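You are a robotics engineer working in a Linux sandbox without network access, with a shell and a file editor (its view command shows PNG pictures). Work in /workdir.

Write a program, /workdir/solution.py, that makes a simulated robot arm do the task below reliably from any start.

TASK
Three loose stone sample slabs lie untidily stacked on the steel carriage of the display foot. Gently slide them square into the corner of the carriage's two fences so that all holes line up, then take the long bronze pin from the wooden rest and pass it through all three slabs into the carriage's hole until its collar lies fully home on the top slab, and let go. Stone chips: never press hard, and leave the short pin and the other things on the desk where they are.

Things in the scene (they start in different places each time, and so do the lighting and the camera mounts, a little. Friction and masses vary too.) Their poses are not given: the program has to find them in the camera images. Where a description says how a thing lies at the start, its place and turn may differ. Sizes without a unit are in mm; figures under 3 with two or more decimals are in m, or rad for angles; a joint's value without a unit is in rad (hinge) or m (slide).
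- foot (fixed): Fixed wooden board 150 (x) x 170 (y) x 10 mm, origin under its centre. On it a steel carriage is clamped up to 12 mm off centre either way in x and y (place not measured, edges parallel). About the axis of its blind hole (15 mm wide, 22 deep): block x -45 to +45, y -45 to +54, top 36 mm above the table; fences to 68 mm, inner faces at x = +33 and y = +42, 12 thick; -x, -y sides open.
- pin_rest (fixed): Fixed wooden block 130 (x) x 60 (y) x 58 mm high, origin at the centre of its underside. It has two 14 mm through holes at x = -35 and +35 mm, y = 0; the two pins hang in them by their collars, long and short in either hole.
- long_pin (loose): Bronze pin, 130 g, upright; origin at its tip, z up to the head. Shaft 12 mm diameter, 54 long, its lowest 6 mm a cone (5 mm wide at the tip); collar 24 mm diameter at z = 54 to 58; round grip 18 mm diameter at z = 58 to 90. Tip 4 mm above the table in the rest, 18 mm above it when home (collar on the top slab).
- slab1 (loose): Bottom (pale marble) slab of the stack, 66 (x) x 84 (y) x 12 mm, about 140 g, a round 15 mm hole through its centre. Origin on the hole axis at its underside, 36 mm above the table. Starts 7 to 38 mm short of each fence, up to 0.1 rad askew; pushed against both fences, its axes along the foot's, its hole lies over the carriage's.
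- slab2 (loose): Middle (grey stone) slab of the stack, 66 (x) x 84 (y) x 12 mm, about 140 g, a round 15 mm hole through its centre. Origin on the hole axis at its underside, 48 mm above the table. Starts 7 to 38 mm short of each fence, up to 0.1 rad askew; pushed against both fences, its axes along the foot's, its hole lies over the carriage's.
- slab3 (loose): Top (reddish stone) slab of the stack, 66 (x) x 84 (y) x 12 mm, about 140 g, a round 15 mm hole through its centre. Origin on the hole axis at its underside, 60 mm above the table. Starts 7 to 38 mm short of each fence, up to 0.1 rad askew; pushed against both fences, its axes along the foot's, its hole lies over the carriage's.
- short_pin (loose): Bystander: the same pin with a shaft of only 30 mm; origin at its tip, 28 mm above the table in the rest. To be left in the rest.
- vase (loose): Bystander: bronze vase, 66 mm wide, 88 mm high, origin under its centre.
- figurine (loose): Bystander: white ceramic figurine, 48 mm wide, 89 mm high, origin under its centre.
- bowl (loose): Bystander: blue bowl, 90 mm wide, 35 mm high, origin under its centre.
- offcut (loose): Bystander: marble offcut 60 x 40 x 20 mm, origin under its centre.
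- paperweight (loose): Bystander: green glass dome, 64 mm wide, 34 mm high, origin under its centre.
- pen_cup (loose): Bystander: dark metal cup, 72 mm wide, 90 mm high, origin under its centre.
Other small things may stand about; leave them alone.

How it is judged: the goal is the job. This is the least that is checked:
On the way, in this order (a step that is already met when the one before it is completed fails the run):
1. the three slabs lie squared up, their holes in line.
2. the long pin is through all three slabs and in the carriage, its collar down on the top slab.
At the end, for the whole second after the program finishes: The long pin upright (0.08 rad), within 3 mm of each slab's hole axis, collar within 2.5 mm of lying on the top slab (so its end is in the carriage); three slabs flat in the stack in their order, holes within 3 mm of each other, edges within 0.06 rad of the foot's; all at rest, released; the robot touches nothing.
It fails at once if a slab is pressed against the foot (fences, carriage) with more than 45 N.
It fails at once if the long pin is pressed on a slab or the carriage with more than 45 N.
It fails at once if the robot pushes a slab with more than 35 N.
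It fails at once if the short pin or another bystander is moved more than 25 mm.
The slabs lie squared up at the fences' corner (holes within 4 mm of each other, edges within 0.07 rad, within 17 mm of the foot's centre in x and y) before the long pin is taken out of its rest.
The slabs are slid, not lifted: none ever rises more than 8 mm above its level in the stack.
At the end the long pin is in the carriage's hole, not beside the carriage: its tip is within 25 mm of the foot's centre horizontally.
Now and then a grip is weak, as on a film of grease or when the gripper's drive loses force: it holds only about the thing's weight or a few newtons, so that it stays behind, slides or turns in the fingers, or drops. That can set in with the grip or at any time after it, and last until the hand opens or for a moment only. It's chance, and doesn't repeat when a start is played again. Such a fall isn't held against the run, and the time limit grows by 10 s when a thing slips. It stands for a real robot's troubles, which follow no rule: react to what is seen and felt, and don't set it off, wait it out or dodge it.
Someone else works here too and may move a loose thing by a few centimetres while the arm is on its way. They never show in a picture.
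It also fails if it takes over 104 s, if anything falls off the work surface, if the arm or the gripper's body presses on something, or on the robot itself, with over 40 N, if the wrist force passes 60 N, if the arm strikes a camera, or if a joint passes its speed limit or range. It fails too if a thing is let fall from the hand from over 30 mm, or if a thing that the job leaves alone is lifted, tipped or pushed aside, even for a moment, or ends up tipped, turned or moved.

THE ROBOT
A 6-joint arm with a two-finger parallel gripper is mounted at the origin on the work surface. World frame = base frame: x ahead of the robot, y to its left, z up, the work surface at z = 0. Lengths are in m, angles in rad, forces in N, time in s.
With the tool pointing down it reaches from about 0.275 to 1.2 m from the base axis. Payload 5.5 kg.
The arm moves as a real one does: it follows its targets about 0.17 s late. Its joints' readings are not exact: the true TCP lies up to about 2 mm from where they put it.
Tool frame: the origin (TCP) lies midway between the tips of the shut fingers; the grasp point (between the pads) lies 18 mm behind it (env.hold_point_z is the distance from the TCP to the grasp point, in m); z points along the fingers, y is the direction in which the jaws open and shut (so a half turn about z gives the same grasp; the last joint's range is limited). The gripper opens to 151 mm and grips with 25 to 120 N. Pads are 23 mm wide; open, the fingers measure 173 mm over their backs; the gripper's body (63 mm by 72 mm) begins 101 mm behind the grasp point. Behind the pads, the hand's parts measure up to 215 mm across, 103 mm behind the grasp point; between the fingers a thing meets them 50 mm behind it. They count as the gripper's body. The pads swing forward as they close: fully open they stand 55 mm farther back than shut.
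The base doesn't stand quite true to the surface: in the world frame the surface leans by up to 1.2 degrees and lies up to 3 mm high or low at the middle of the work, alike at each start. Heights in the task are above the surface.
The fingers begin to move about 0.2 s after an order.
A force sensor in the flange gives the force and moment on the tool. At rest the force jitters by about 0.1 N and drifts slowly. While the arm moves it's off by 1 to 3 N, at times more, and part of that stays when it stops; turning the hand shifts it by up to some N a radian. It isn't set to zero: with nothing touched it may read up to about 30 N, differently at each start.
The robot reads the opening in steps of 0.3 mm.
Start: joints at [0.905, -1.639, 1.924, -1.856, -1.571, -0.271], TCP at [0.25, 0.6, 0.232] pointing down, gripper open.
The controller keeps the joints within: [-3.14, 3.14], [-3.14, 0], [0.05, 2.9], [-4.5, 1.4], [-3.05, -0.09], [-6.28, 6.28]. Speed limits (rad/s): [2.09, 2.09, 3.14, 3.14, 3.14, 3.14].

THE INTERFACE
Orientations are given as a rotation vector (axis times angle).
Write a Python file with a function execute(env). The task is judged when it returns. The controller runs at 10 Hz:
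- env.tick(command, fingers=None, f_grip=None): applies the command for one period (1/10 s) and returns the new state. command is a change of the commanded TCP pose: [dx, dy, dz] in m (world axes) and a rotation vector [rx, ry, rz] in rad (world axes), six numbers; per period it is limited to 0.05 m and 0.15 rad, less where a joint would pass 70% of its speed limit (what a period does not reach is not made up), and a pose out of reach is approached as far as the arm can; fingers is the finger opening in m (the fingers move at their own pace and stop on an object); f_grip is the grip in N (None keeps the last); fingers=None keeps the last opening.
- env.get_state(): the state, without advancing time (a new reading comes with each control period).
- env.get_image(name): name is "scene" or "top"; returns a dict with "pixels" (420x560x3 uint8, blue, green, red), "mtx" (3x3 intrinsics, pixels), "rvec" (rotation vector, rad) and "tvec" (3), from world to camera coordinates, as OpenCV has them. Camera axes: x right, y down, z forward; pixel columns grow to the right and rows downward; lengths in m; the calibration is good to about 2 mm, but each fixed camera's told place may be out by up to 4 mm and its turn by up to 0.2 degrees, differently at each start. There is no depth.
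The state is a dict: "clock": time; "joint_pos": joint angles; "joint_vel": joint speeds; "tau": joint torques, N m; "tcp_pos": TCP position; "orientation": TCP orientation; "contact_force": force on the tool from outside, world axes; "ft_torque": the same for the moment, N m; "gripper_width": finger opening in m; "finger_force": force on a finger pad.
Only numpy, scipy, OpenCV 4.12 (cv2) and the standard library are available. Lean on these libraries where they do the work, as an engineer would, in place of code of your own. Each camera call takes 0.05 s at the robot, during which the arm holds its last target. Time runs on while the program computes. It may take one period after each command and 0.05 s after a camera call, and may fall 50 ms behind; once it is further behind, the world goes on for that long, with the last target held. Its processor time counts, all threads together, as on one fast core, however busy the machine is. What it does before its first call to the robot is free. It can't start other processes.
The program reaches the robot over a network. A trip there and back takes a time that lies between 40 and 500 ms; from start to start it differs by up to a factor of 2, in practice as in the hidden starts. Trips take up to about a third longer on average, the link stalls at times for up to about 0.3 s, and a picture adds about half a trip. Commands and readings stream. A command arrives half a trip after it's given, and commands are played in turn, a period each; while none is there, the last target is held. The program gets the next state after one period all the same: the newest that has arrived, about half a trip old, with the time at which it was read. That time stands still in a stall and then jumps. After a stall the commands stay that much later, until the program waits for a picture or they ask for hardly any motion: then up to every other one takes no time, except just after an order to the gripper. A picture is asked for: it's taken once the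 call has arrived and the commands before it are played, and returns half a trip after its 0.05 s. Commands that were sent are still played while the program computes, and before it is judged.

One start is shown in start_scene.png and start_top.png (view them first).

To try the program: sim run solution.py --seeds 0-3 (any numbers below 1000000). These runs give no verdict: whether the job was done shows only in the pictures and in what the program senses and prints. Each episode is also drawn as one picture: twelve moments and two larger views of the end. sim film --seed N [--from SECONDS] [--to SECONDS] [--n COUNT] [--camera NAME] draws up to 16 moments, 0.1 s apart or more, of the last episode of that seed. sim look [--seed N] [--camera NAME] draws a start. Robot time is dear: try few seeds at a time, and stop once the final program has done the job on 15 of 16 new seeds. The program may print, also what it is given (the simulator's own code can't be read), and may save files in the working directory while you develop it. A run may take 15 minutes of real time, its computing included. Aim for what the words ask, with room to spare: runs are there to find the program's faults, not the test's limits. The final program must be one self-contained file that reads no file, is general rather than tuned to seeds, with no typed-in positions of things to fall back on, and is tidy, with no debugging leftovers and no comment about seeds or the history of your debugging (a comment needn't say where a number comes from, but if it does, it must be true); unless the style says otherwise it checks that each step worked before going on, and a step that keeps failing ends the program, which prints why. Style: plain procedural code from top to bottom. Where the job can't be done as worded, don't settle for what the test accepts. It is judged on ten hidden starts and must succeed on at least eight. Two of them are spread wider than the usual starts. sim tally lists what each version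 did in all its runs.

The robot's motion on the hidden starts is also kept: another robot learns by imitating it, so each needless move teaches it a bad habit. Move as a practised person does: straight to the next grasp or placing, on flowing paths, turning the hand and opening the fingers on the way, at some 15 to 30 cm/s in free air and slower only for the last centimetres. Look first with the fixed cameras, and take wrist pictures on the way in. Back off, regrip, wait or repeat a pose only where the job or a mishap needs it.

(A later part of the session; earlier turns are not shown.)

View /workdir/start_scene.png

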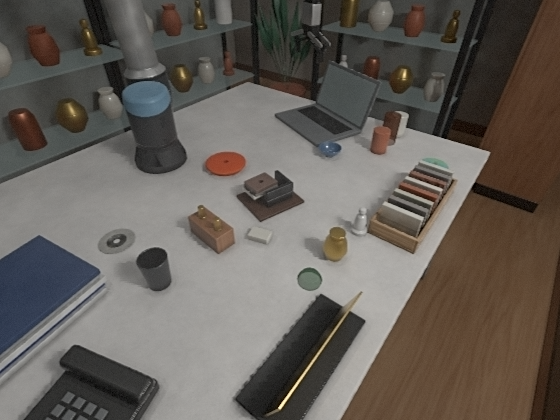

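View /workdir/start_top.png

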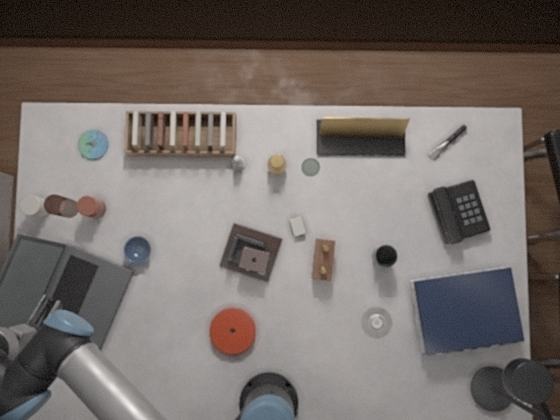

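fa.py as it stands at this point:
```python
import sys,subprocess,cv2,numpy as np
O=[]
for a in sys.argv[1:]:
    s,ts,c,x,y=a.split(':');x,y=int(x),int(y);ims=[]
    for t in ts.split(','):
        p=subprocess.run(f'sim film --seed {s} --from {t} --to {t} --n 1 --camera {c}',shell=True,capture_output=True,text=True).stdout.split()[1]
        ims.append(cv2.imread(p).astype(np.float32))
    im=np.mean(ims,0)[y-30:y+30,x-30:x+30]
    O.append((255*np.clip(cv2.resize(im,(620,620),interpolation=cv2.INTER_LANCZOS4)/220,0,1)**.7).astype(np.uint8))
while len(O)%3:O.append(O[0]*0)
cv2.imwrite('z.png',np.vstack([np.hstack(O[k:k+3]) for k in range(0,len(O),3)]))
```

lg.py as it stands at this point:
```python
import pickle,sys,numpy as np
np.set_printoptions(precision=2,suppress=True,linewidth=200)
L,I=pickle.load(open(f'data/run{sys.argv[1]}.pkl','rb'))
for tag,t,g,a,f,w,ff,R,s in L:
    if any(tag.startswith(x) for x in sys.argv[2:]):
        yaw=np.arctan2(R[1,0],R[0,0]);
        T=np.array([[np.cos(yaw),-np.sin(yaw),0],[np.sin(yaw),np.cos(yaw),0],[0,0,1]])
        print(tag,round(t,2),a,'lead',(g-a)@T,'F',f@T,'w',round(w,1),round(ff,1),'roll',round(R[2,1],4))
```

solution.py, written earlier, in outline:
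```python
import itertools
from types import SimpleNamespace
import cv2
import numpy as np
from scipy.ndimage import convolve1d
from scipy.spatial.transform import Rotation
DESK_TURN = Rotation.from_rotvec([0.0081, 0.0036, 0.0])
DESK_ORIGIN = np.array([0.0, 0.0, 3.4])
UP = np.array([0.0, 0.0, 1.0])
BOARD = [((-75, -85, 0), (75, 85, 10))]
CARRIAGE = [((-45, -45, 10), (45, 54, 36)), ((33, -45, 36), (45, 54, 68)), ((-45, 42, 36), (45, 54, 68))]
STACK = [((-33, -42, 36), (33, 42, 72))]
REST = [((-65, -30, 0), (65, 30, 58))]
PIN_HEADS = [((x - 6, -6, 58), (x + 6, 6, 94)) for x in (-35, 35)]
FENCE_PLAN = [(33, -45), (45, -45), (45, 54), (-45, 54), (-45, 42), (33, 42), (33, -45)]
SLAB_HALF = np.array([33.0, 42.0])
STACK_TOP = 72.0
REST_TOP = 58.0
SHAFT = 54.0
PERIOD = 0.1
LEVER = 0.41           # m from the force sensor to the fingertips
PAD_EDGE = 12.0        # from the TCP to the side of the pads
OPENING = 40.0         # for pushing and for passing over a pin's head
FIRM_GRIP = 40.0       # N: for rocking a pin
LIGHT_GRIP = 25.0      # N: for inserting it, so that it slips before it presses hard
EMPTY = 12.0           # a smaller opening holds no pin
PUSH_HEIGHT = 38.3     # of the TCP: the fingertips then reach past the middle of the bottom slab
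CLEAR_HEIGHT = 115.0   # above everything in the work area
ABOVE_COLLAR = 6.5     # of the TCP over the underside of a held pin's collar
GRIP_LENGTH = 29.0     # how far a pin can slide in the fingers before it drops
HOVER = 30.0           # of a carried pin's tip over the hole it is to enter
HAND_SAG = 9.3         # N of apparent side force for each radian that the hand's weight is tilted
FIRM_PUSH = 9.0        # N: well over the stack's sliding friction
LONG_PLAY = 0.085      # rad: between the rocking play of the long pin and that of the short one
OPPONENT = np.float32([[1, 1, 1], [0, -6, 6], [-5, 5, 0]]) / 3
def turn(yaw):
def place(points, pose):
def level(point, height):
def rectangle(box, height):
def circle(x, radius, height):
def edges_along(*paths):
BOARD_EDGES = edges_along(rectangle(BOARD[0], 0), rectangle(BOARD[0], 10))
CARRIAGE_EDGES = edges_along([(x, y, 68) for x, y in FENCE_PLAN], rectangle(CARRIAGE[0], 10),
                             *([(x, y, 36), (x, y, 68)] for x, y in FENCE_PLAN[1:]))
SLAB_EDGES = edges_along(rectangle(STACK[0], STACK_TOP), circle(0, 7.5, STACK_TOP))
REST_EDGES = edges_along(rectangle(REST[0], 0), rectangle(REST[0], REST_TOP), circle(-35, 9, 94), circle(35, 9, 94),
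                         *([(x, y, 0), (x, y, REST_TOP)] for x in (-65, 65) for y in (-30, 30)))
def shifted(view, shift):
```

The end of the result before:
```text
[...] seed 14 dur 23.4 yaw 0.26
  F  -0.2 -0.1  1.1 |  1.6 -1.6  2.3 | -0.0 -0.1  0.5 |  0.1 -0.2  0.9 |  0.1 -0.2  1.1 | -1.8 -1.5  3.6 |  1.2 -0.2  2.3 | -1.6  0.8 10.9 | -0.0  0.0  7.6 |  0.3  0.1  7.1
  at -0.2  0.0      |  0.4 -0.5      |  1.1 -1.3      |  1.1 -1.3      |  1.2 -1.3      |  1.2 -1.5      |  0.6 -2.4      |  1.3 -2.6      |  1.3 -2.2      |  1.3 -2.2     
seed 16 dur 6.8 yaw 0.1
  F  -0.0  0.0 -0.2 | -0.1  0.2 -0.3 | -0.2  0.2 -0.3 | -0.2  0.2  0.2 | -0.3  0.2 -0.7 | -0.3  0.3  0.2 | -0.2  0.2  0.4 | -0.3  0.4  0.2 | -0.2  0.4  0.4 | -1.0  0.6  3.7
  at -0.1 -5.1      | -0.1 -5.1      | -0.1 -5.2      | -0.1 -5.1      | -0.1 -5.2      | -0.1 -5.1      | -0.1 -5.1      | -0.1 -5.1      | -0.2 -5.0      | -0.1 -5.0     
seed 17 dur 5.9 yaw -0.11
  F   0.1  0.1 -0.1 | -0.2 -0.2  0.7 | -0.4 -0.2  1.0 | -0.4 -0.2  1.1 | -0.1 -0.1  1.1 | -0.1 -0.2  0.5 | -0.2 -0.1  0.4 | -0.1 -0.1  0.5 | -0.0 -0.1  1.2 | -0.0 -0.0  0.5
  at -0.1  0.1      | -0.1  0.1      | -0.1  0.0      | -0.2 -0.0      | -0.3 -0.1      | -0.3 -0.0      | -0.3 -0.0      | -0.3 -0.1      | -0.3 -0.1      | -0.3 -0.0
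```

```bash
cd /workdir && python3 fa.py 8:0,0.2,0.4:scene:264:262 8:11.9,12.0:scene:264:262 8:23,24,25,26:scene:264:262 8:0,0.2,0.4:top:345:232 8:25,26,27,28:top:342:232 8:45:scene:264:256; python3 lg.py 8 lower | tail -22 | cut -c1-100;  python3 lg.py 16 travel lower wait| awk '$2>21' | cut -c1-100 | awk 'NR%3==0'
```

View /workdir/z.png

```text
lower_pin 40.42 [ 598.01 -183.94  102.33] lead [-0.04 -0.06 -4.42] F [-0.04  0.05  0.16] w 15.5 40.4
lower_pin 40.52 [ 598.   -183.92  100.64] lead [-0.06 -0.06 -4.31] F [-0.09  0.03  0.53] w 15.5 40.4
lower_pin 40.62 [ 597.99 -183.93   99.  ] lead [-0.06 -0.07 -4.36] F [-0.03  0.05  0.22] w 15.5 40.4
lower_pin 40.73 [ 597.98 -183.94   97.36] lead [-0.06 -0.08 -4.36] F [ 0.    0.02 -0.15] w 15.5 40.4
lower_pin 40.83 [ 597.97 -183.94   95.69] lead [-0.06 -0.09 -4.33] F [-0.01  0.02  0.15] w 15.5 40.4
lower_pin 40.92 [ 597.95 -183.91   94.02] lead [-0.09 -0.1  -4.33] F [-0.02  0.05  0.57] w 15.5 40.4
lower_pin 41.02 [ 598.16 -183.97   92.58] lead [ 0.03  0.07 -4.55] F [ 0.38 -1.1   2.72] w 15.5 40.7
lower_pin 41.12 [ 598.51 -184.1    91.25] lead [ 0.3   0.27 -3.23] F [ 0.84 -1.75  7.85] w 15.5 41.4
lower_pin 41.23 [ 598.92 -184.35   90.23] lead [0.77 0.38 0.02] F [ 1.44 -1.81  8.43] w 15.5 41.5 ro
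lower_pin 41.33 [ 598.95 -184.2    89.5 ] lead [ 0.79  0.25 -0.26] F [ 0.9  -2.3   8.41] w 15.5 41.5
lower_pin 41.42 [ 598.8  -183.94   89.69] lead [ 0.6  -0.07 -1.2 ] F [-0.31 -3.42  0.73] w 15.5 40.5
lower_pin 41.52 [ 598.85 -183.84   89.64] lead [ 0.49 -0.39 -1.24] F [-0.53 -2.19  3.65] w 15.5 40.7
lower_pin 41.62 [ 599.12 -183.84   89.46] lead [ 0.51 -0.38 -1.33] F [ 0.1  -0.1   8.44] w 15.5 41.6
lower_pin 41.73 [ 599.43 -183.8    89.32] lead [ 0.57 -0.08 -0.86] F [ 0.55  1.68 11.31] w 15.5 42.0
lower_pin 41.83 [ 599.66 -183.83   89.16] lead [ 0.74  0.32 -0.83] F [ 0.69  2.52 12.04] w 15.5 42.0
lower_pin 41.92 [ 599.72 -183.78   89.12] lead [ 0.79  0.68 -0.96] F [ 0.69  2.86 11.86] w 15.5 42.0
lower_pin 42.02 [ 599.68 -183.78   89.09] lead [ 0.85  0.97 -0.98] F [ 0.66  2.6  12.03] w 15.5 42.0
lower_pin 42.12 [ 599.63 -183.9    89.15] lead [ 1.03  1.18 -1.05] F [ 0.5   1.96 12.32] w 15.5 42.0
lower_pin 42.23 [ 599.41 -183.86   89.07] lead [ 0.98  1.21 -0.92] F [ 0.31  0.72 12.41] w 15.5 42.0
lower_pin 42.33 [ 599.25 -183.85   89.09] lead [ 0.94  1.12 -1.02] F [ 0.13 -0.36 11.61] w 15.5 41.9
lower_pin 42.42 [ 599.09 -183.83   89.06] lead [ 0.87  0.96 -0.98] F [-0.1  -1.36 10.78] w 15.5 41.8
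lower_pin 42.52 [ 599.02 -183.86   89.09] lead [0.88 0.89 0.07] F [-0.21 -1.85 10.64] w 15.5 41.8 ro
wait_until 21.25 [579.18 114.67  64.81] lead [ 0.03  0.19 -0.31] F [0.25 2.22 6.15] w 15.7 39.5 roll
travel 23.95 [578.71 114.67  67.31] lead [-0.01 -0.19 13.03] F [ 0.08  0.01 -2.04] w 15.5 40.1 roll 
travel 24.25 [578.81 114.62  87.58] lead [ 0.06 -0.1  30.32] F [ 0.05  0.01 -1.28] w 15.5 40.1 roll 
travel 24.55 [578.99 114.67 124.48] lead [-1.23  1.05 31.4 ] F [ 0.04  0.09 -2.78] w 15.5 40.1 roll 
travel 24.85 [575.62 108.86 159.29] lead [-23.99  18.59  12.74] F [ 0.37 -0.21 -1.26] w 15.5 40.1 ro
travel 25.15 [553.32  71.77 170.74] lead [-41.14  32.    -1.64] F [ 0.11 -0.14 -0.79] w 16.3 27.7 ro
travel 25.45 [520.2   17.09 168.65] lead [-42.61  33.32  -3.04] F [-0.04 -0.04 -1.03] w 16.3 27.7 ro
travel 25.75 [486.54 -38.03 165.18] lead [-32.09  25.2   -2.29] F [-0.18  0.07 -0.48] w 16.3 27.7 ro
wait_until 26.05 [464.9  -72.66 162.86] lead [-5.73  4.53 -0.36] F [-0.32  0.23 -1.46] w 16.3 27.7 r
wait_until 26.35 [461.13 -78.47 162.44] lead [-0.34  0.18  0.06] F [ 0.04 -0.03 -2.22] w 16.3 27.7 r
travel 26.82 [460.98 -79.23 162.44] lead [-2.67 -0.05  0.06] F [ 0.12 -0.08 -1.8 ] w 16.3 27.7 roll 
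travel 27.12 [461.34 -82.41 162.45] lead [-1.6  -0.03  0.05] F [ 0.   -0.02 -1.14] w 16.3 27.7 roll 
lower_pin 27.43 [461.59 -83.9  157.91] lead [ -0.09   0.06 -13.41] F [-0.06  0.03 -0.04] w 16.3 27.7
lower_pin 27.73 [461.44 -83.89 142.57] lead [-0.12 -0.08 -7.15] F [0.06 0.02 0.11] w 16.3 27.7 roll 
lower_pin 28.02 [461.43 -83.9  134.59] lead [-0.11 -0.1  -3.4 ] F [-0.05 -0.01 -0.64] w 16.3 27.7 ro
lower_pin 28.32 [461.44 -83.95 130.79] lead [-0.05 -0.09 -2.06] F [ 0.    0.06 -0.04] w 16.3 27.7 ro
lower_pin 28.62 [461.49 -83.95 128.24] lead [-0.05 -0.04 -2.13] F [ 0.25  0.21 -0.15] w 16.3 27.5 ro
lower_pin 28.93 [461.45 -83.95 125.61] lead [-0.05 -0.08 -2.17] F [ 0.21  0.16 -0.41] w 16.3 27.2 ro
lower_pin 29.23 [461.47 -83.95 122.88] lead [-0.05 -0.06 -3.12] F [0.18 0.09 0.49] w 16.3 27.2 roll 
lower_pin 29.52 [461.44 -83.97 118.82] lead [-0.03 -0.09 -4.52] F [ 0.2   0.19 -0.34] w 16.3 27.1 ro
lower_pin 29.82 [461.46 -83.91 113.55] lead [-0.08 -0.07 -4.3 ] F [0.2  0.22 0.05] w 16.3 27.1 roll 
lower_pin 30.12 [461.47 -83.96 108.31] lead [-0.04 -0.06 -4.28] F [0.17 0.2  0.07] w 16.3 27.0 roll 
lower_pin 30.43 [461.45 -83.93 103.08] lead [-0.07 -0.08 -4.29] F [0.24 0.24 0.12] w 16.3 26.9 roll 
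lower_pin 30.73 [461.4  -83.89  97.8 ] lead [-0.1  -0.1  -4.21] F [0.25 0.13 0.4 ] w 16.3 26.8 roll 
lower_pin 31.02 [461.43 -83.93  92.59] lead [-0.05 -0.08 -4.23] F [0.26 0.13 0.1 ] w 16.3 26.7 roll 
lower_pin 31.32 [461.37 -83.85  87.42] lead [-0.11 -0.11 -2.97] F [0.39 0.26 0.25] w 16.3 26.7 roll 
lower_pin 31.62 [461.41 -83.88  84.  ] lead [-0.02 -0.04 -1.8 ] F [0.4  0.22 0.36] w 16.3 26.6 roll 
lower_pin 31.93 [461.36 -83.81  81.9 ] lead [-0.03 -0.05 -1.09] F [0.45 0.22 0.81] w 16.3 26.6 roll 
lower_pin 32.23 [461.42 -83.81  80.72] lead [ 0.05  0.05 -0.76] F [0.62 0.9  3.57] w 16.3 27.1 roll 
lower_pin 32.52 [461.35 -83.74  79.97] lead [ 0.14  0.25 -0.76] F [0.52 0.7  3.61] w 16.3 27.6 roll 
lower_pin 32.83 [461.23 -83.66  79.29] lead [ 0.14  0.24 -0.77] F [0.34 0.18 4.1 ] w 16.3 28.2 roll 
lower_pin 33.12 [461.16 -83.66  78.64] lead [ 0.15  0.18 -0.76] F [0.22 0.13 4.55] w 16.3 28.8 roll 
lower_pin 33.42 [461.21 -83.68  78.04] lead [ 0.17  0.23 -0.81] F [0.13 0.24 4.21] w 16.3 29.3 roll 
lower_pin 33.73 [461.19 -83.72  77.4 ] lead [ 0.2   0.21 -0.78] F [0.01 0.27 4.21] w 16.3 29.8 roll 
lower_pin 34.02 [461.22 -83.67  76.77] lead [0.16 0.24 0.33] F [-0.04  0.25  3.86] w 16.3 27.7 roll 
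wait_until 34.42 [461.02 -83.58  77.13] lead [ 0.05  0.06 -0.03] F [-0.03  0.03  1.35] w 33.4 0.0 ro
travel 34.73 [460.87 -83.5   78.91] lead [-0.05 -0.08 14.86] F [-0.03  0.02  1.03] w 40.0 0.0 roll -
travel 35.02 [461.   -83.59 102.18] lead [ 0.06  0.03 32.55] F [ 0.04  0.12 -0.41] w 40.0 0.0 roll -
travel 35.33 [461.31 -83.79 137.88] lead [ 0.28  0.32 12.12] F [-0.06  0.05  1.11] w 40.0 0.0 roll 0
```

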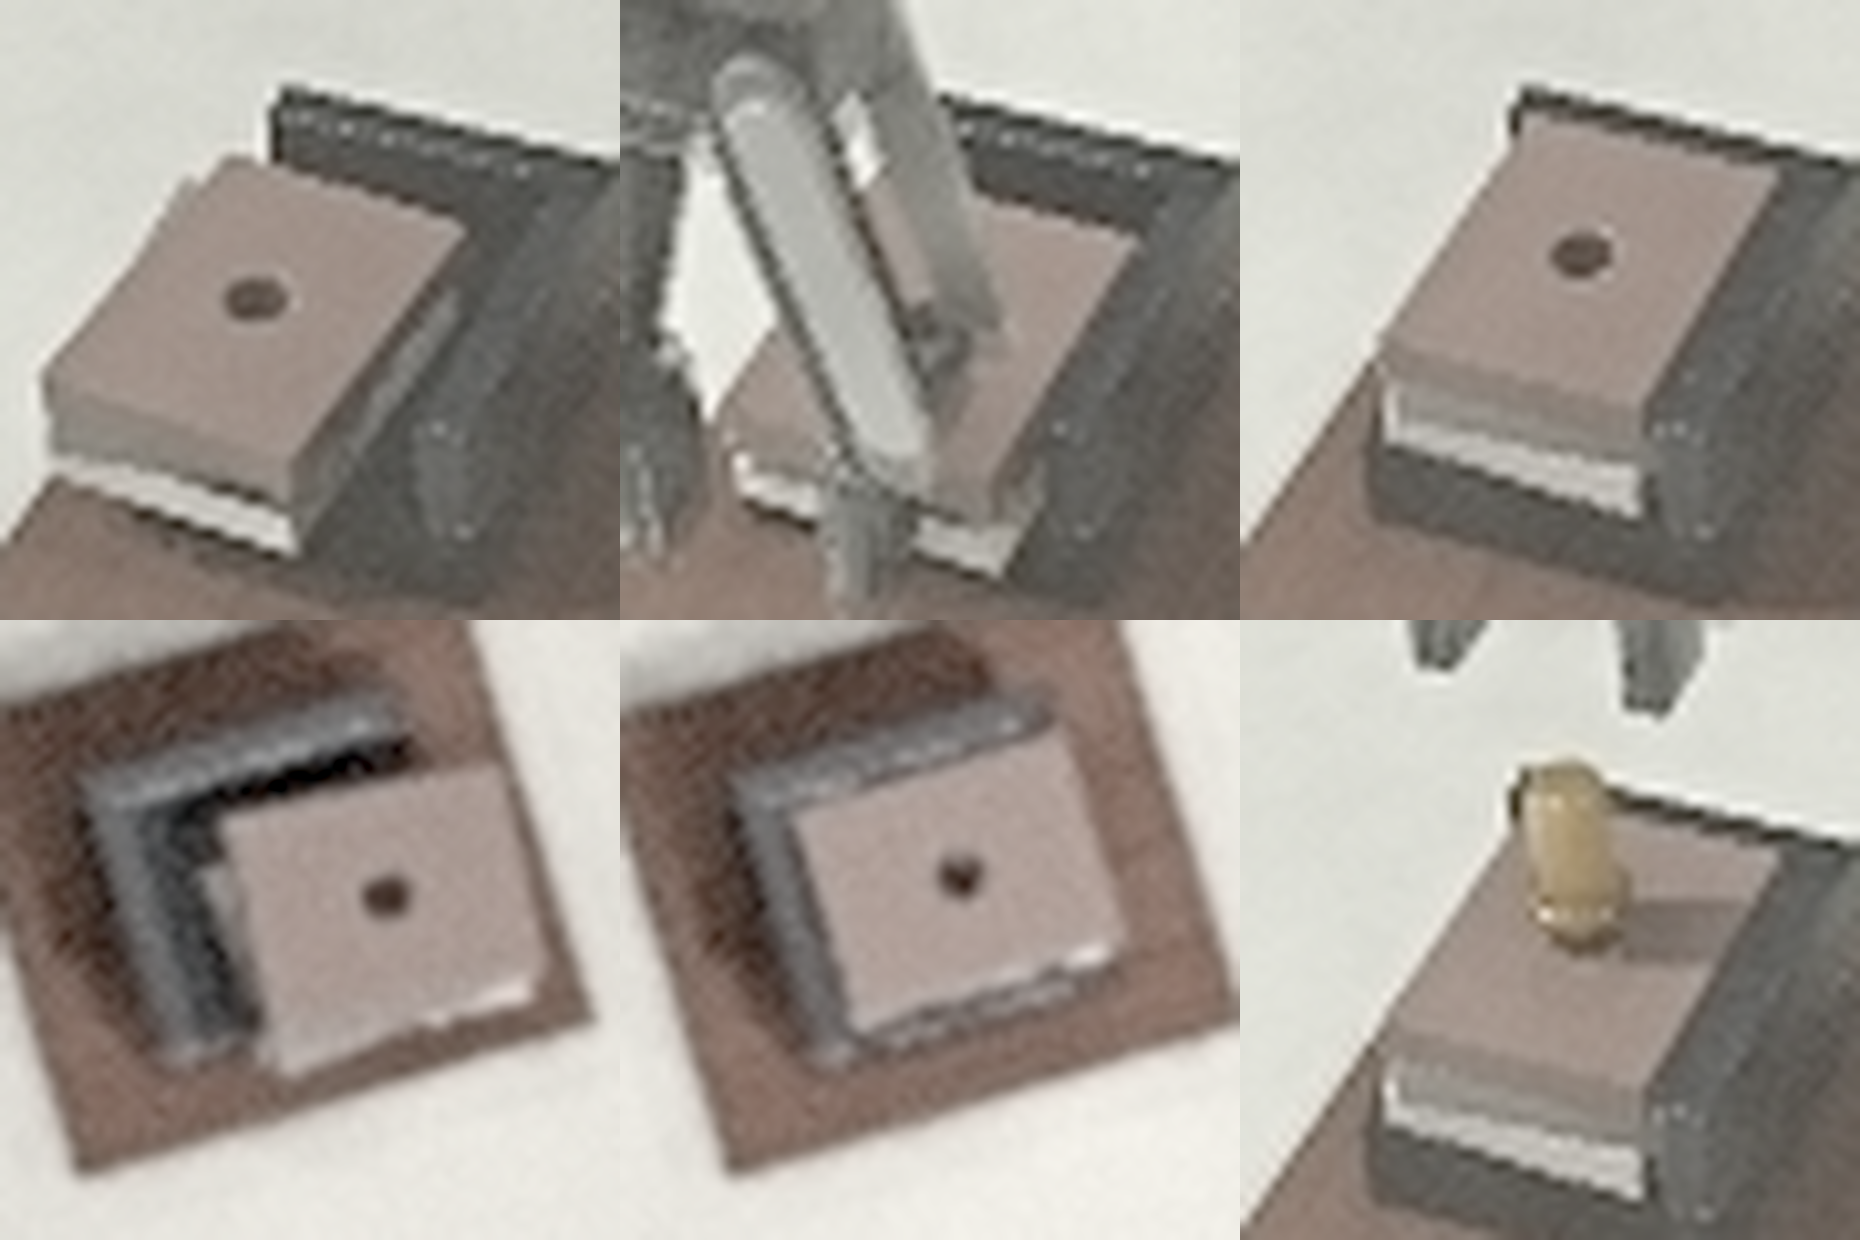

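```bash
cd /workdir && cat > ov.py <<'P'
import pickle,sys
from solution import *
class E:
    def __init__(s,im):s.im=im
    def get_image(s,n):return s.im
O=[]
for s in sys.argv[1:]:
    L,I=pickle.load(open(f'data/run{s}.pkl','rb'))
    n,im,_,d,t=I[3];v=look(E(im),n,d['offsets'][n]);h=d['hole']
    c=project(v,level(h,45)).astype(int);H=28;K=16
    p=cv2.resize(im['pixels'][c[1]-H:c[1]+H,c[0]-H:c[0]+H],None,fx=K,fy=K,interpolation=cv2.INTER_LANCZOS4);p=(255*np.clip(p/220,0,1)**.6).astype(np.uint8)
    def line(pts,col):
        q=((project(v,place(pts,h))-c+H+.5)*K).astype(np.int32);cv2.polylines(p,[q],False,col,1,cv2.LINE_AA)
    line([(x,y,68) for x,y in FENCE_PLAN],(0,255,0))
    line([(-45,54,36),(-45,-45,36),(33,-45,36),(33,-45,68)],(0,255,0));line([(-45,-45,36),(-45,-45,10),(45,-45,10),(45,-45,68)],(0,255,0))
    line(rectangle(STACK[0],72),(0,0,255));line(circle(0,7.5,72),(0,0,255))
    line([(-33,-42,72),(-33,-42,36),(33,-42,36),(33,-42,72)],(0,0,255))
    for z in(48,60):line([(-33,-42,z),(33,-42,z)],(0,0,255))
    O.append(p)
cv2.imwrite('z.png',np.vstack([np.hstack(O[:2]),np.hstack(O[2:])]))
P
python3 ov.py 8 14 17 16
```

View /workdir/z.png

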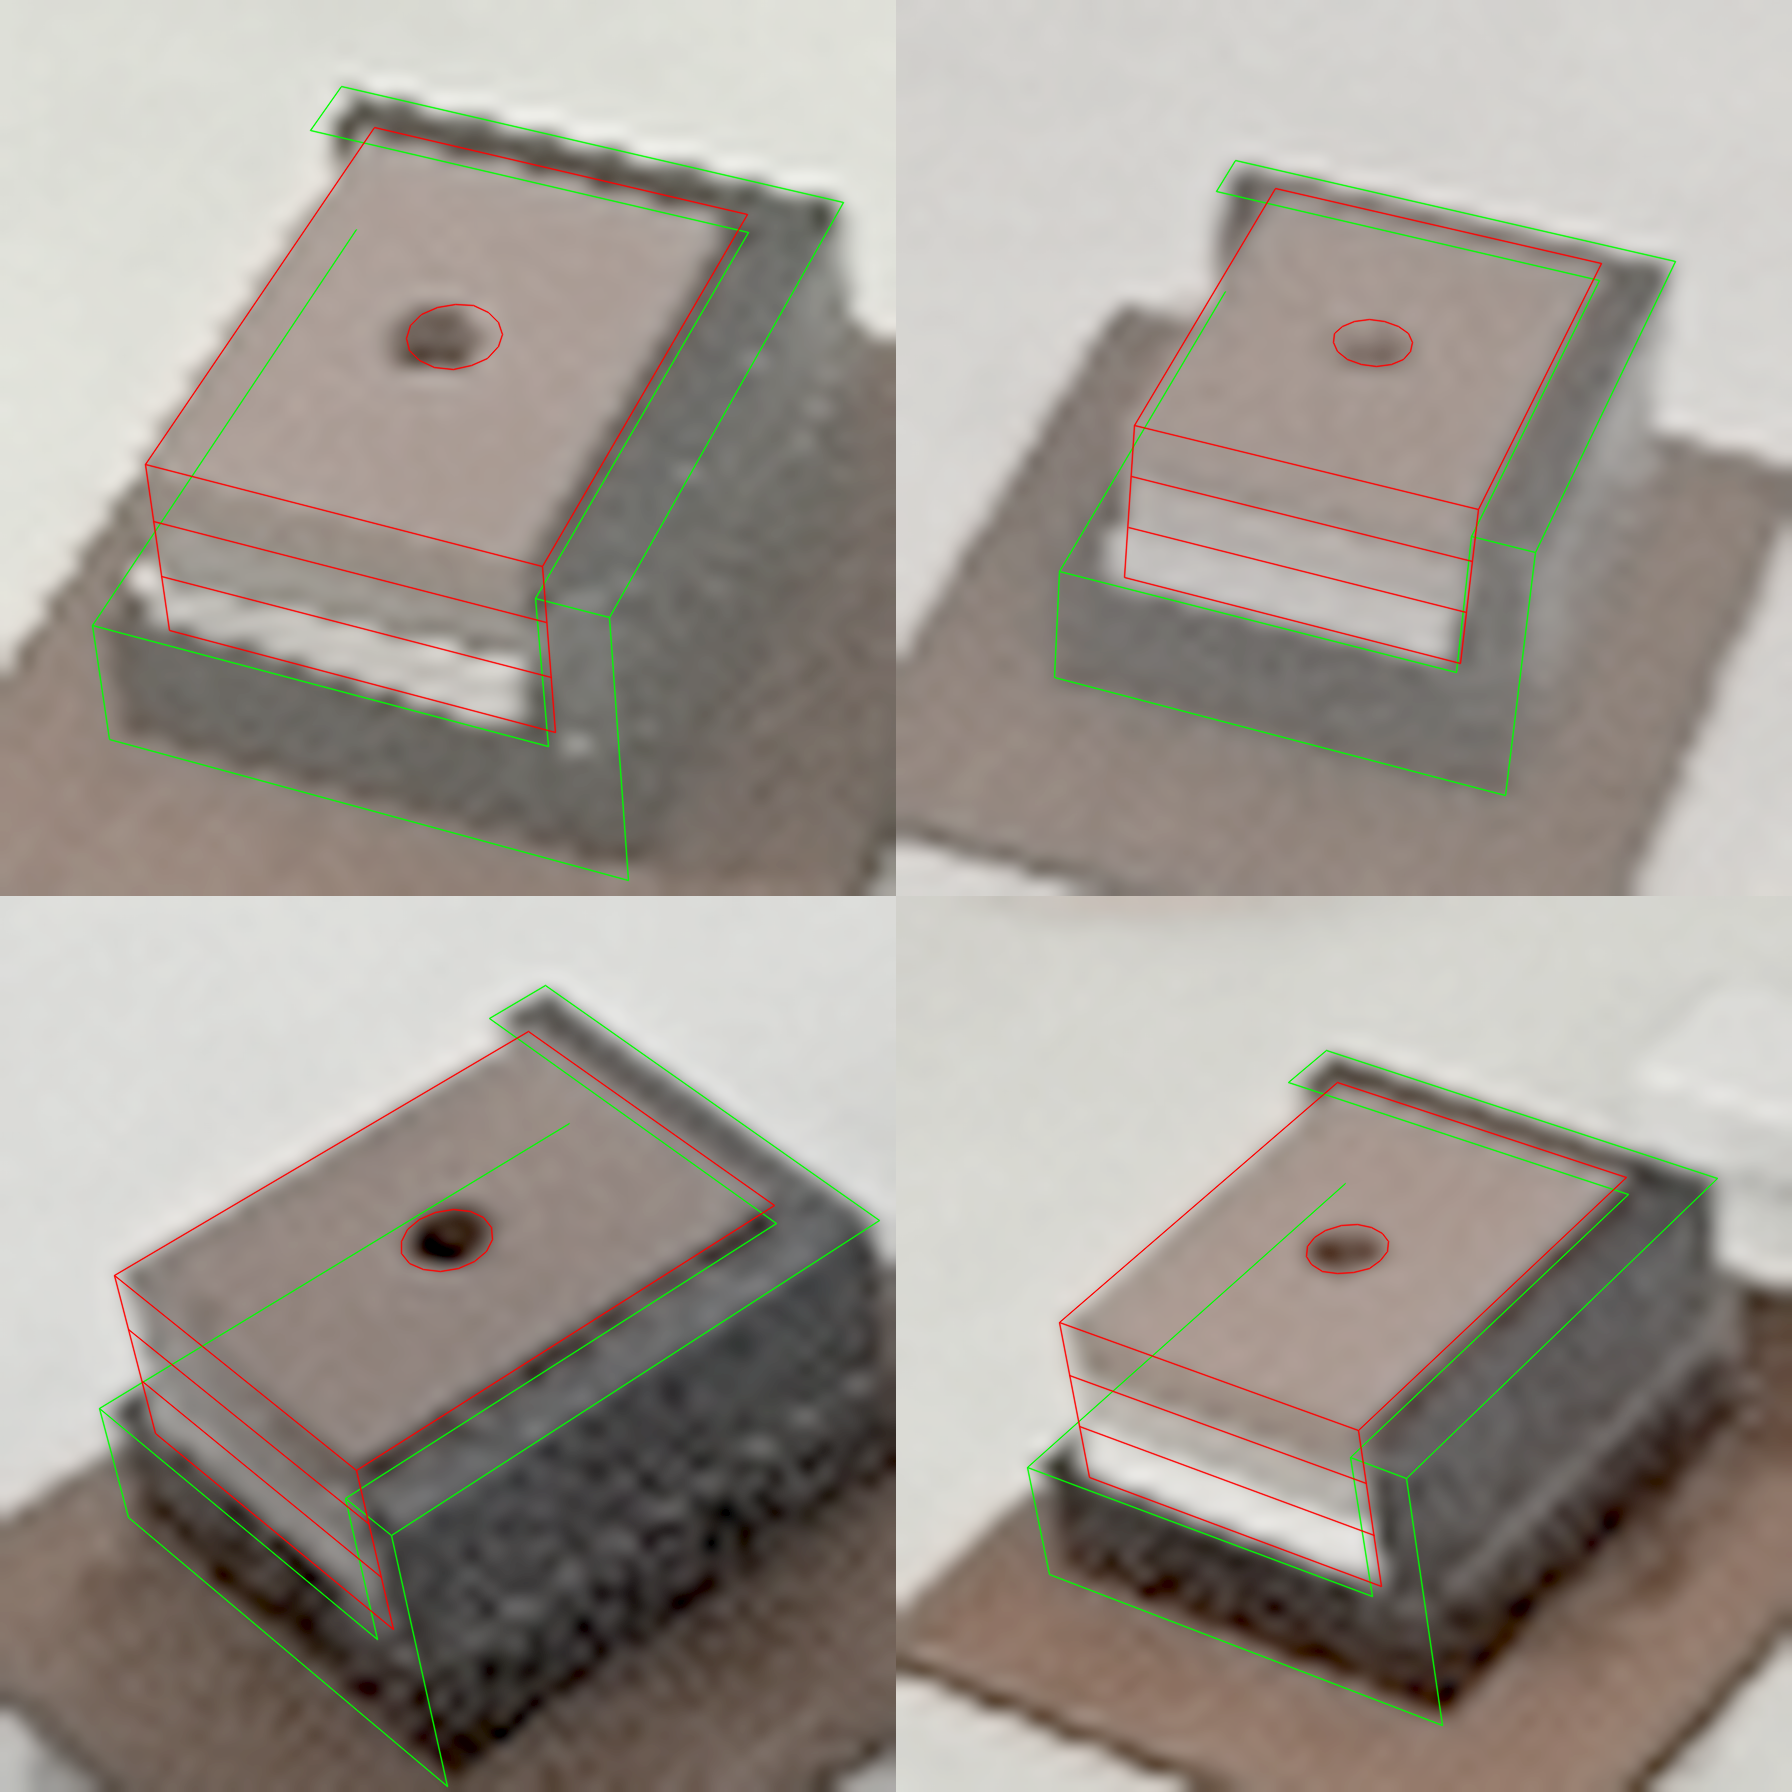

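```bash
cd /workdir && cat > ov2.py <<'P'
import pickle,sys,subprocess
from solution import *
class E:
    def __init__(s,im):s.im=im
    def get_image(s,n):return s.im
O=[]
for a in sys.argv[1:]:
    s,t,dy=a.split(':');dy=float(dy)
    L,I=pickle.load(open(f'data/run{s}.pkl','rb'))
    n,im,_,d,_=I[3];v=look(E(im),n,d['offsets'][n]);h=d['hole']
    p=subprocess.run(f'sim film --seed {s} --from {t} --to {t} --n 1 --camera scene',shell=True,capture_output=True,text=True).stdout.split()[1]
    px=cv2.imread(p)
    pr=lambda q:(project(v,q)+.5)*600/560-.5
    c=pr(level(place([-8,-18,0],h),50)).astype(int);H=31;K=10
    p=cv2.resize(px[c[1]-H:c[1]+H,c[0]-H:c[0]+H],None,fx=K,fy=K,interpolation=cv2.INTER_LANCZOS4);p=(255*np.clip(p/220,0,1)**.6).astype(np.uint8)
    def line(pts,col,o=0):
        q=((pr(place(np.add(pts,[0,o,0]),h))-c+H+.5)*K).astype(np.int32);cv2.polylines(p,[q],False,col,1,cv2.LINE_AA)
    line([(x,y,68) for x,y in FENCE_PLAN],(0,255,0));line([(33,-45,36),(33,-45,68)],(0,255,0))
    line(rectangle(STACK[0],72),(0,0,255),dy)
    line([(-33,-42,72),(-33,-42,36),(33,-42,36),(33,-42,72)],(0,0,255),dy)
    O.append(p)
while len(O)%3:O.append(O[0]*0)
cv2.imwrite('z.png',np.vstack([np.hstack(O[k:k+3]) for k in range(0,len(O),3)]))
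P
for s in 8 14; do python3 lg.py $s push | awk '{if(NR==1||$2-p>1)print "start",$2; if($2-p>1&&NR>1)print "prev end",p; p=$2}END{print "end",p}'; done
python3 ov2.py 8:9.4:-20 8:10.7:-20 8:13.5:-10 14:11.2:-27 14:12.5:-27 14:15:-15 14:15.8:-5 14:16.6:-2 14:17.5:0
```

View /workdir/z.png

```text
start 5.89
start 12.39
prev end 9.59
end 19.29
start 5.11
start 14.11
prev end 11.31
end 17.41
```

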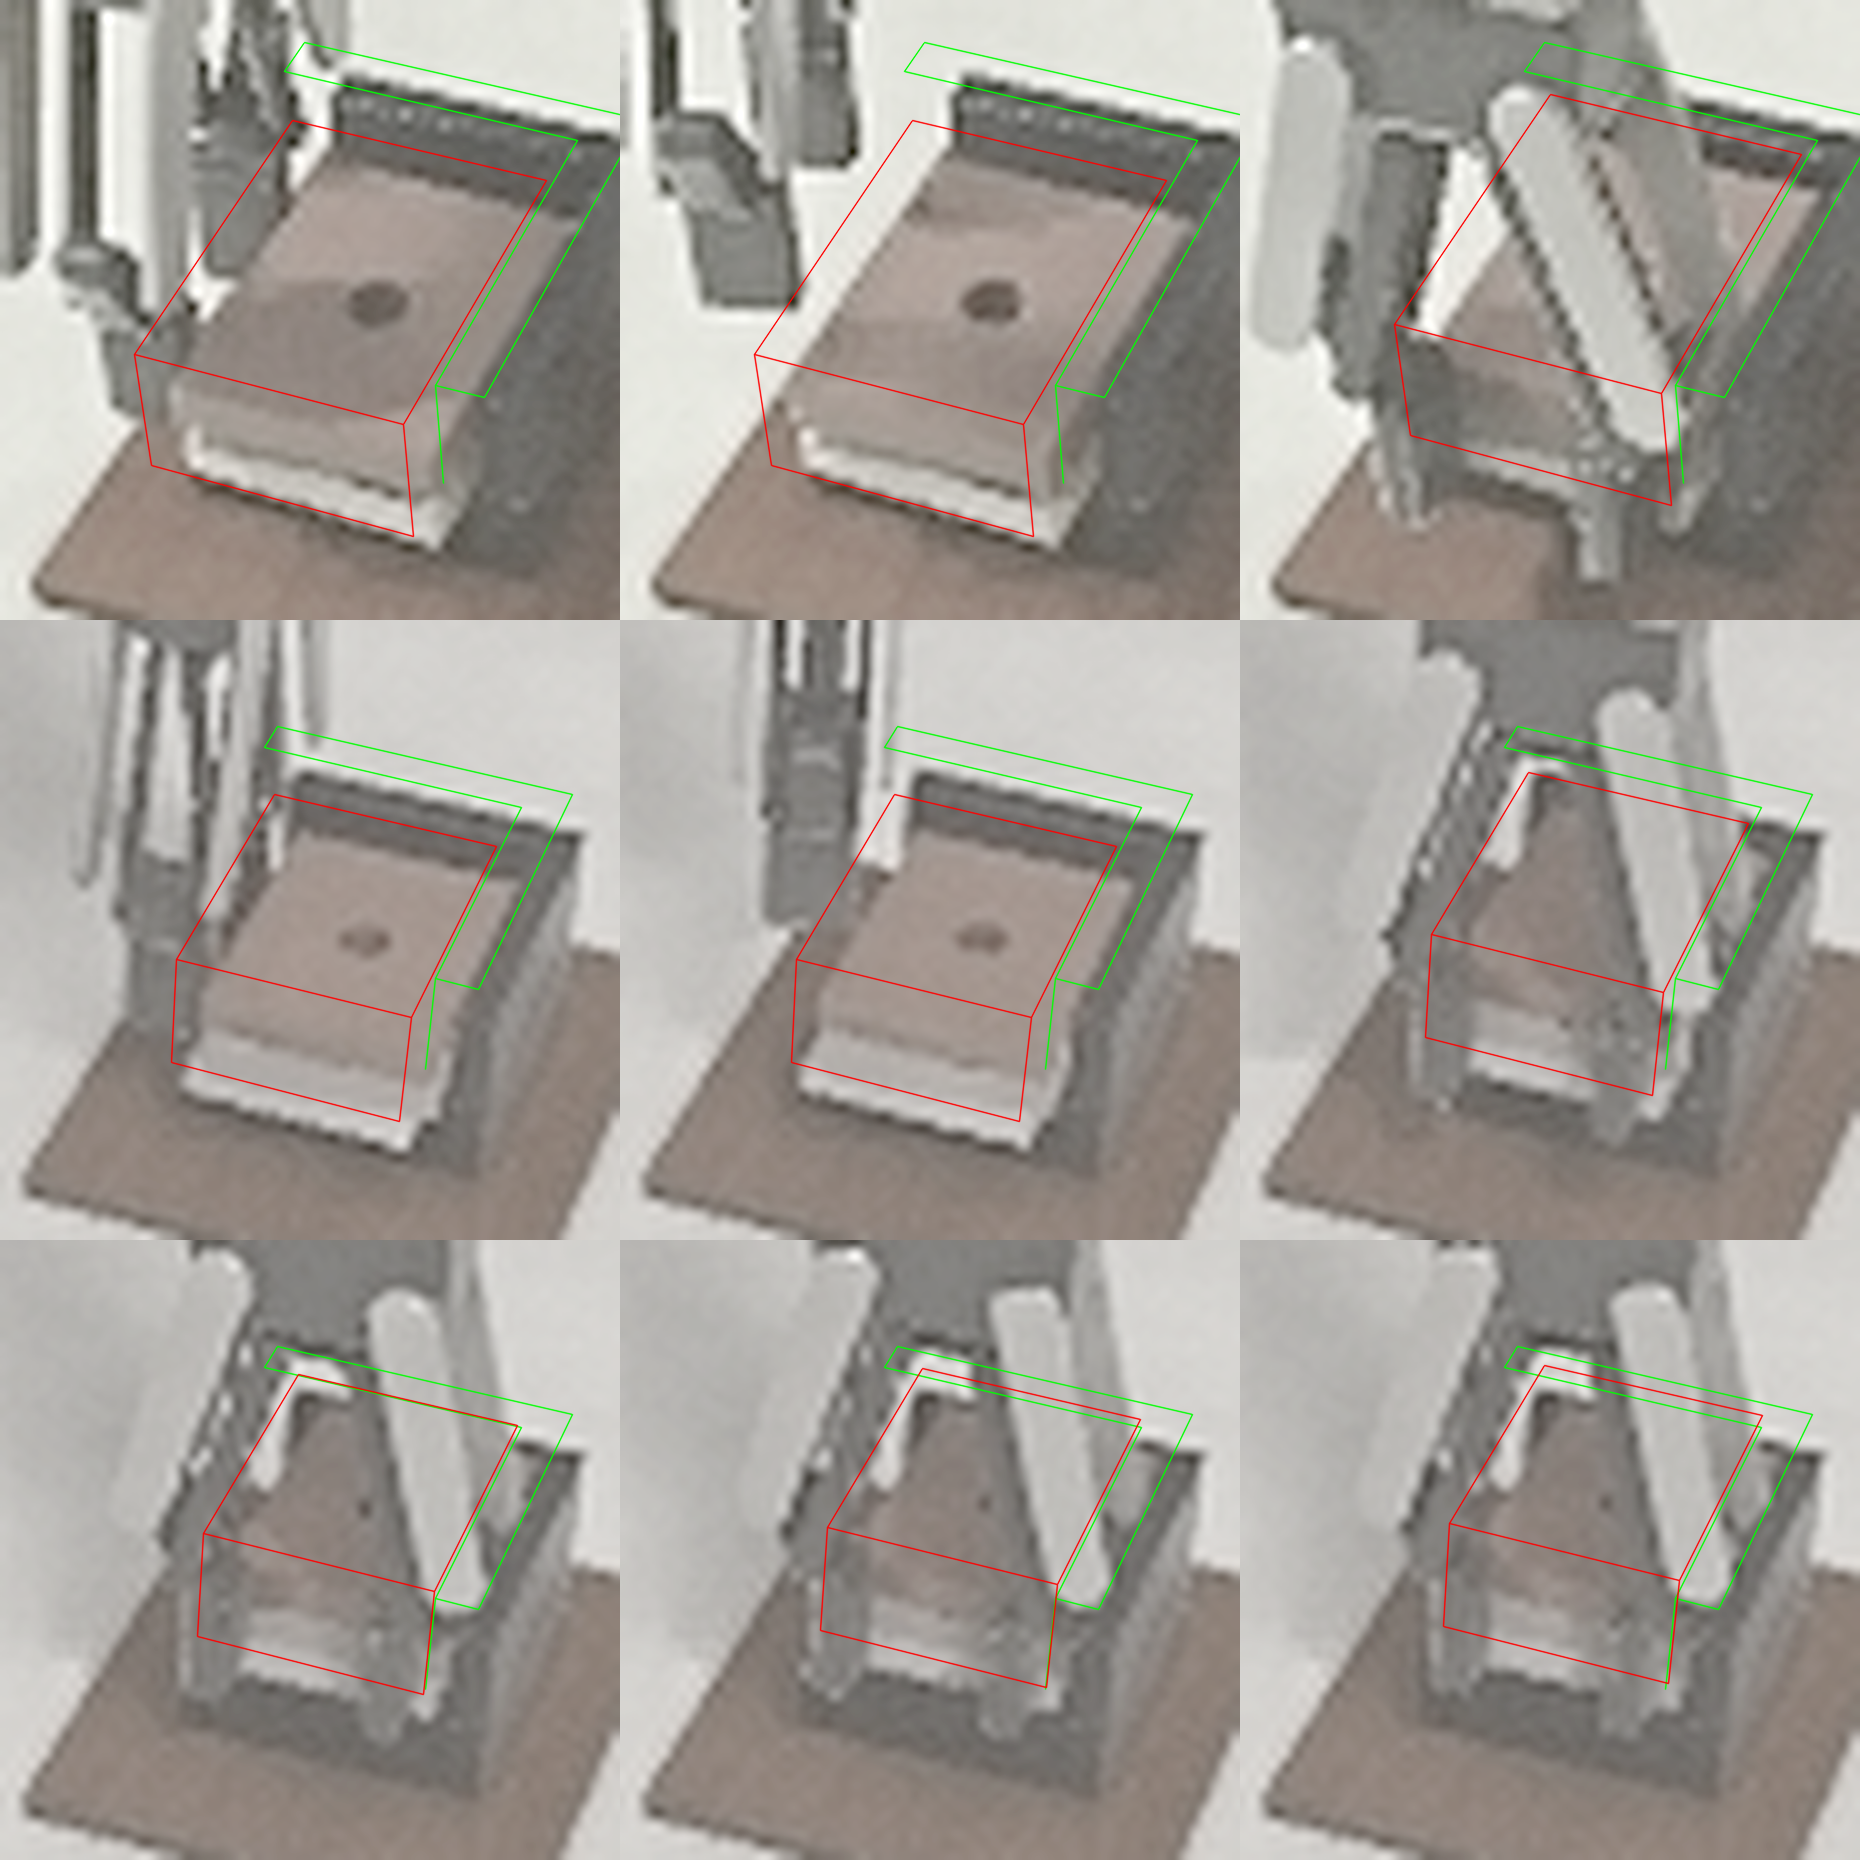

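```bash
cd /workdir && cat > yw.py <<'P'
import pickle,sys
from solution import *
np.set_printoptions(precision=3,suppress=True)
class E:
    def __init__(s,im):s.im=im
    def get_image(s,n):return s.im
for s in sys.argv[1:]:
    L,I=pickle.load(open(f'data/run{s}.pkl','rb'))
    d=I[2][3];h=d['hole'];out=[]
    for k in (0,1):
        v=look(E(I[k][1]),'x',d['offsets'][I[k][0]])
        b=h.copy()
        b=fit([visible(v,BOARD_EDGES,b,[(BOARD,b),(CARRIAGE,h),(STACK,d['slab'])],True)],b,(14,14,0.0))
        for _ in range(2): b=fit([visible(v,BOARD_EDGES,b,[(BOARD,b),(CARRIAGE,h),(STACK,d['slab'])],True)],b,(2,2,0.05))
        c=fit([visible(v,CARRIAGE_EDGES,h,[(CARRIAGE,h),(STACK,d['slab'])])],h,(3,3,0.06))
        out+=[b[2]-h[2],c[2]-h[2]]
    P=[l for l in L if l[0]=='push'];T=turn(h[2]);k=np.argmax(np.diff([p[1] for p in P])>1)+1
    gy=((P[-1][2]-P[k][2])@T)[0];gx=((P[k-1][2]-P[0][2])@T)[1]
    M=P[-3][7];M0=P[k-3][7]
    print(s,np.round(h,2),'top b,c scene b,c',np.array(out),'give x %.2f y %.2f'%(gx,gy),'toolyaw',round(np.arctan2(M0[1,0],M0[0,0])-h[2],3),round(np.arctan2(M[1,0],M[0,0])-h[2]-np.pi/2,3),'slab',((d['slab']-h)@T))
P
python3 yw.py 5 6 7 8 9 10 11 12 13 14 15 16 17
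```

```text
5 [559.97  70.83  -0.15] top b,c scene b,c [0.    0.007 0.01  0.007] give x -0.00 y 0.48 toolyaw -0.0 -0.0 slab [-31.857 -25.387   0.074]
6 [ 568.09 -152.2    -0.09] top b,c scene b,c [ 0.     0.     0.    -0.018] give x 0.00 y 0.43 toolyaw 0.0 -0.0 slab [-10.9   -10.612  -0.09 ]
7 [514.17 121.1   -0.19] top b,c scene b,c [ 0.    -0.007 -0.01  -0.03 ] give x 0.00 y 0.67 toolyaw 0.0 -0.0 slab [-17.109 -18.081   0.007]
8 [ 603.72 -182.36    0.32] top b,c scene b,c [ 0.    -0.02   0.    -0.005] give x -0.49 y -2.35 toolyaw -0.0 -0.0 slab [-15.369 -20.547  -0.087]
9 [582.2  225.38   0.19] top b,c scene b,c [ 0.    -0.01   0.     0.005] give x -0.00 y 0.46 toolyaw -0.0 -0.0 slab [-17.586 -22.812   0.092]
10 [ 652.27 -202.13   -0.31] top b,c scene b,c [0.    0.007 0.    0.005] give x -0.16 y -0.54 toolyaw -0.0 -0.001 slab [-20.145 -25.543  -0.051]
11 [ 417.88 -291.89   -0.33] top b,c scene b,c [ 0.     0.     0.    -0.007] give x -0.00 y 0.59 toolyaw -0.0 -0.0 slab [-20.681 -14.805   0.014]
12 [531.37 185.46  -0.22] top b,c scene b,c [ 0.    -0.023  0.     0.012] give x -0.10 y -0.45 toolyaw 0.0 -0.001 slab [-28.364  -8.404   0.053]
13 [421.38 288.6   -0.17] top b,c scene b,c [0.    0.013 0.    0.   ] give x -0.19 y -0.44 toolyaw 0.0 -0.001 slab [-32.387 -19.128   0.098]
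14 [647.    96.96   0.26] top b,c scene b,c [ 0.     0.018  0.    -0.012] give x 0.24 y -0.40 toolyaw 0.0 -0.001 slab [-20.729 -29.76    0.004]
15 [ 498.77 -209.2    -0.32] top b,c scene b,c [ 0.01   0.005  0.    -0.005] give x 0.33 y -1.11 toolyaw 0.0 -0.0 slab [-29.612 -28.481   0.011]
16 [461.55 -81.36   0.1 ] top b,c scene b,c [ 0.    -0.012  0.    -0.037] give x -0.26 y -0.70 toolyaw -0.0 -0.001 slab [-11.16  -11.411  -0.1  ]
17 [ 476.04 -232.75   -0.11] top b,c scene b,c [0.    0.018 0.    0.   ] give x -0.10 y -0.74 toolyaw -0.0 -0.0 slab [ -7.535 -16.398   0.021]
```

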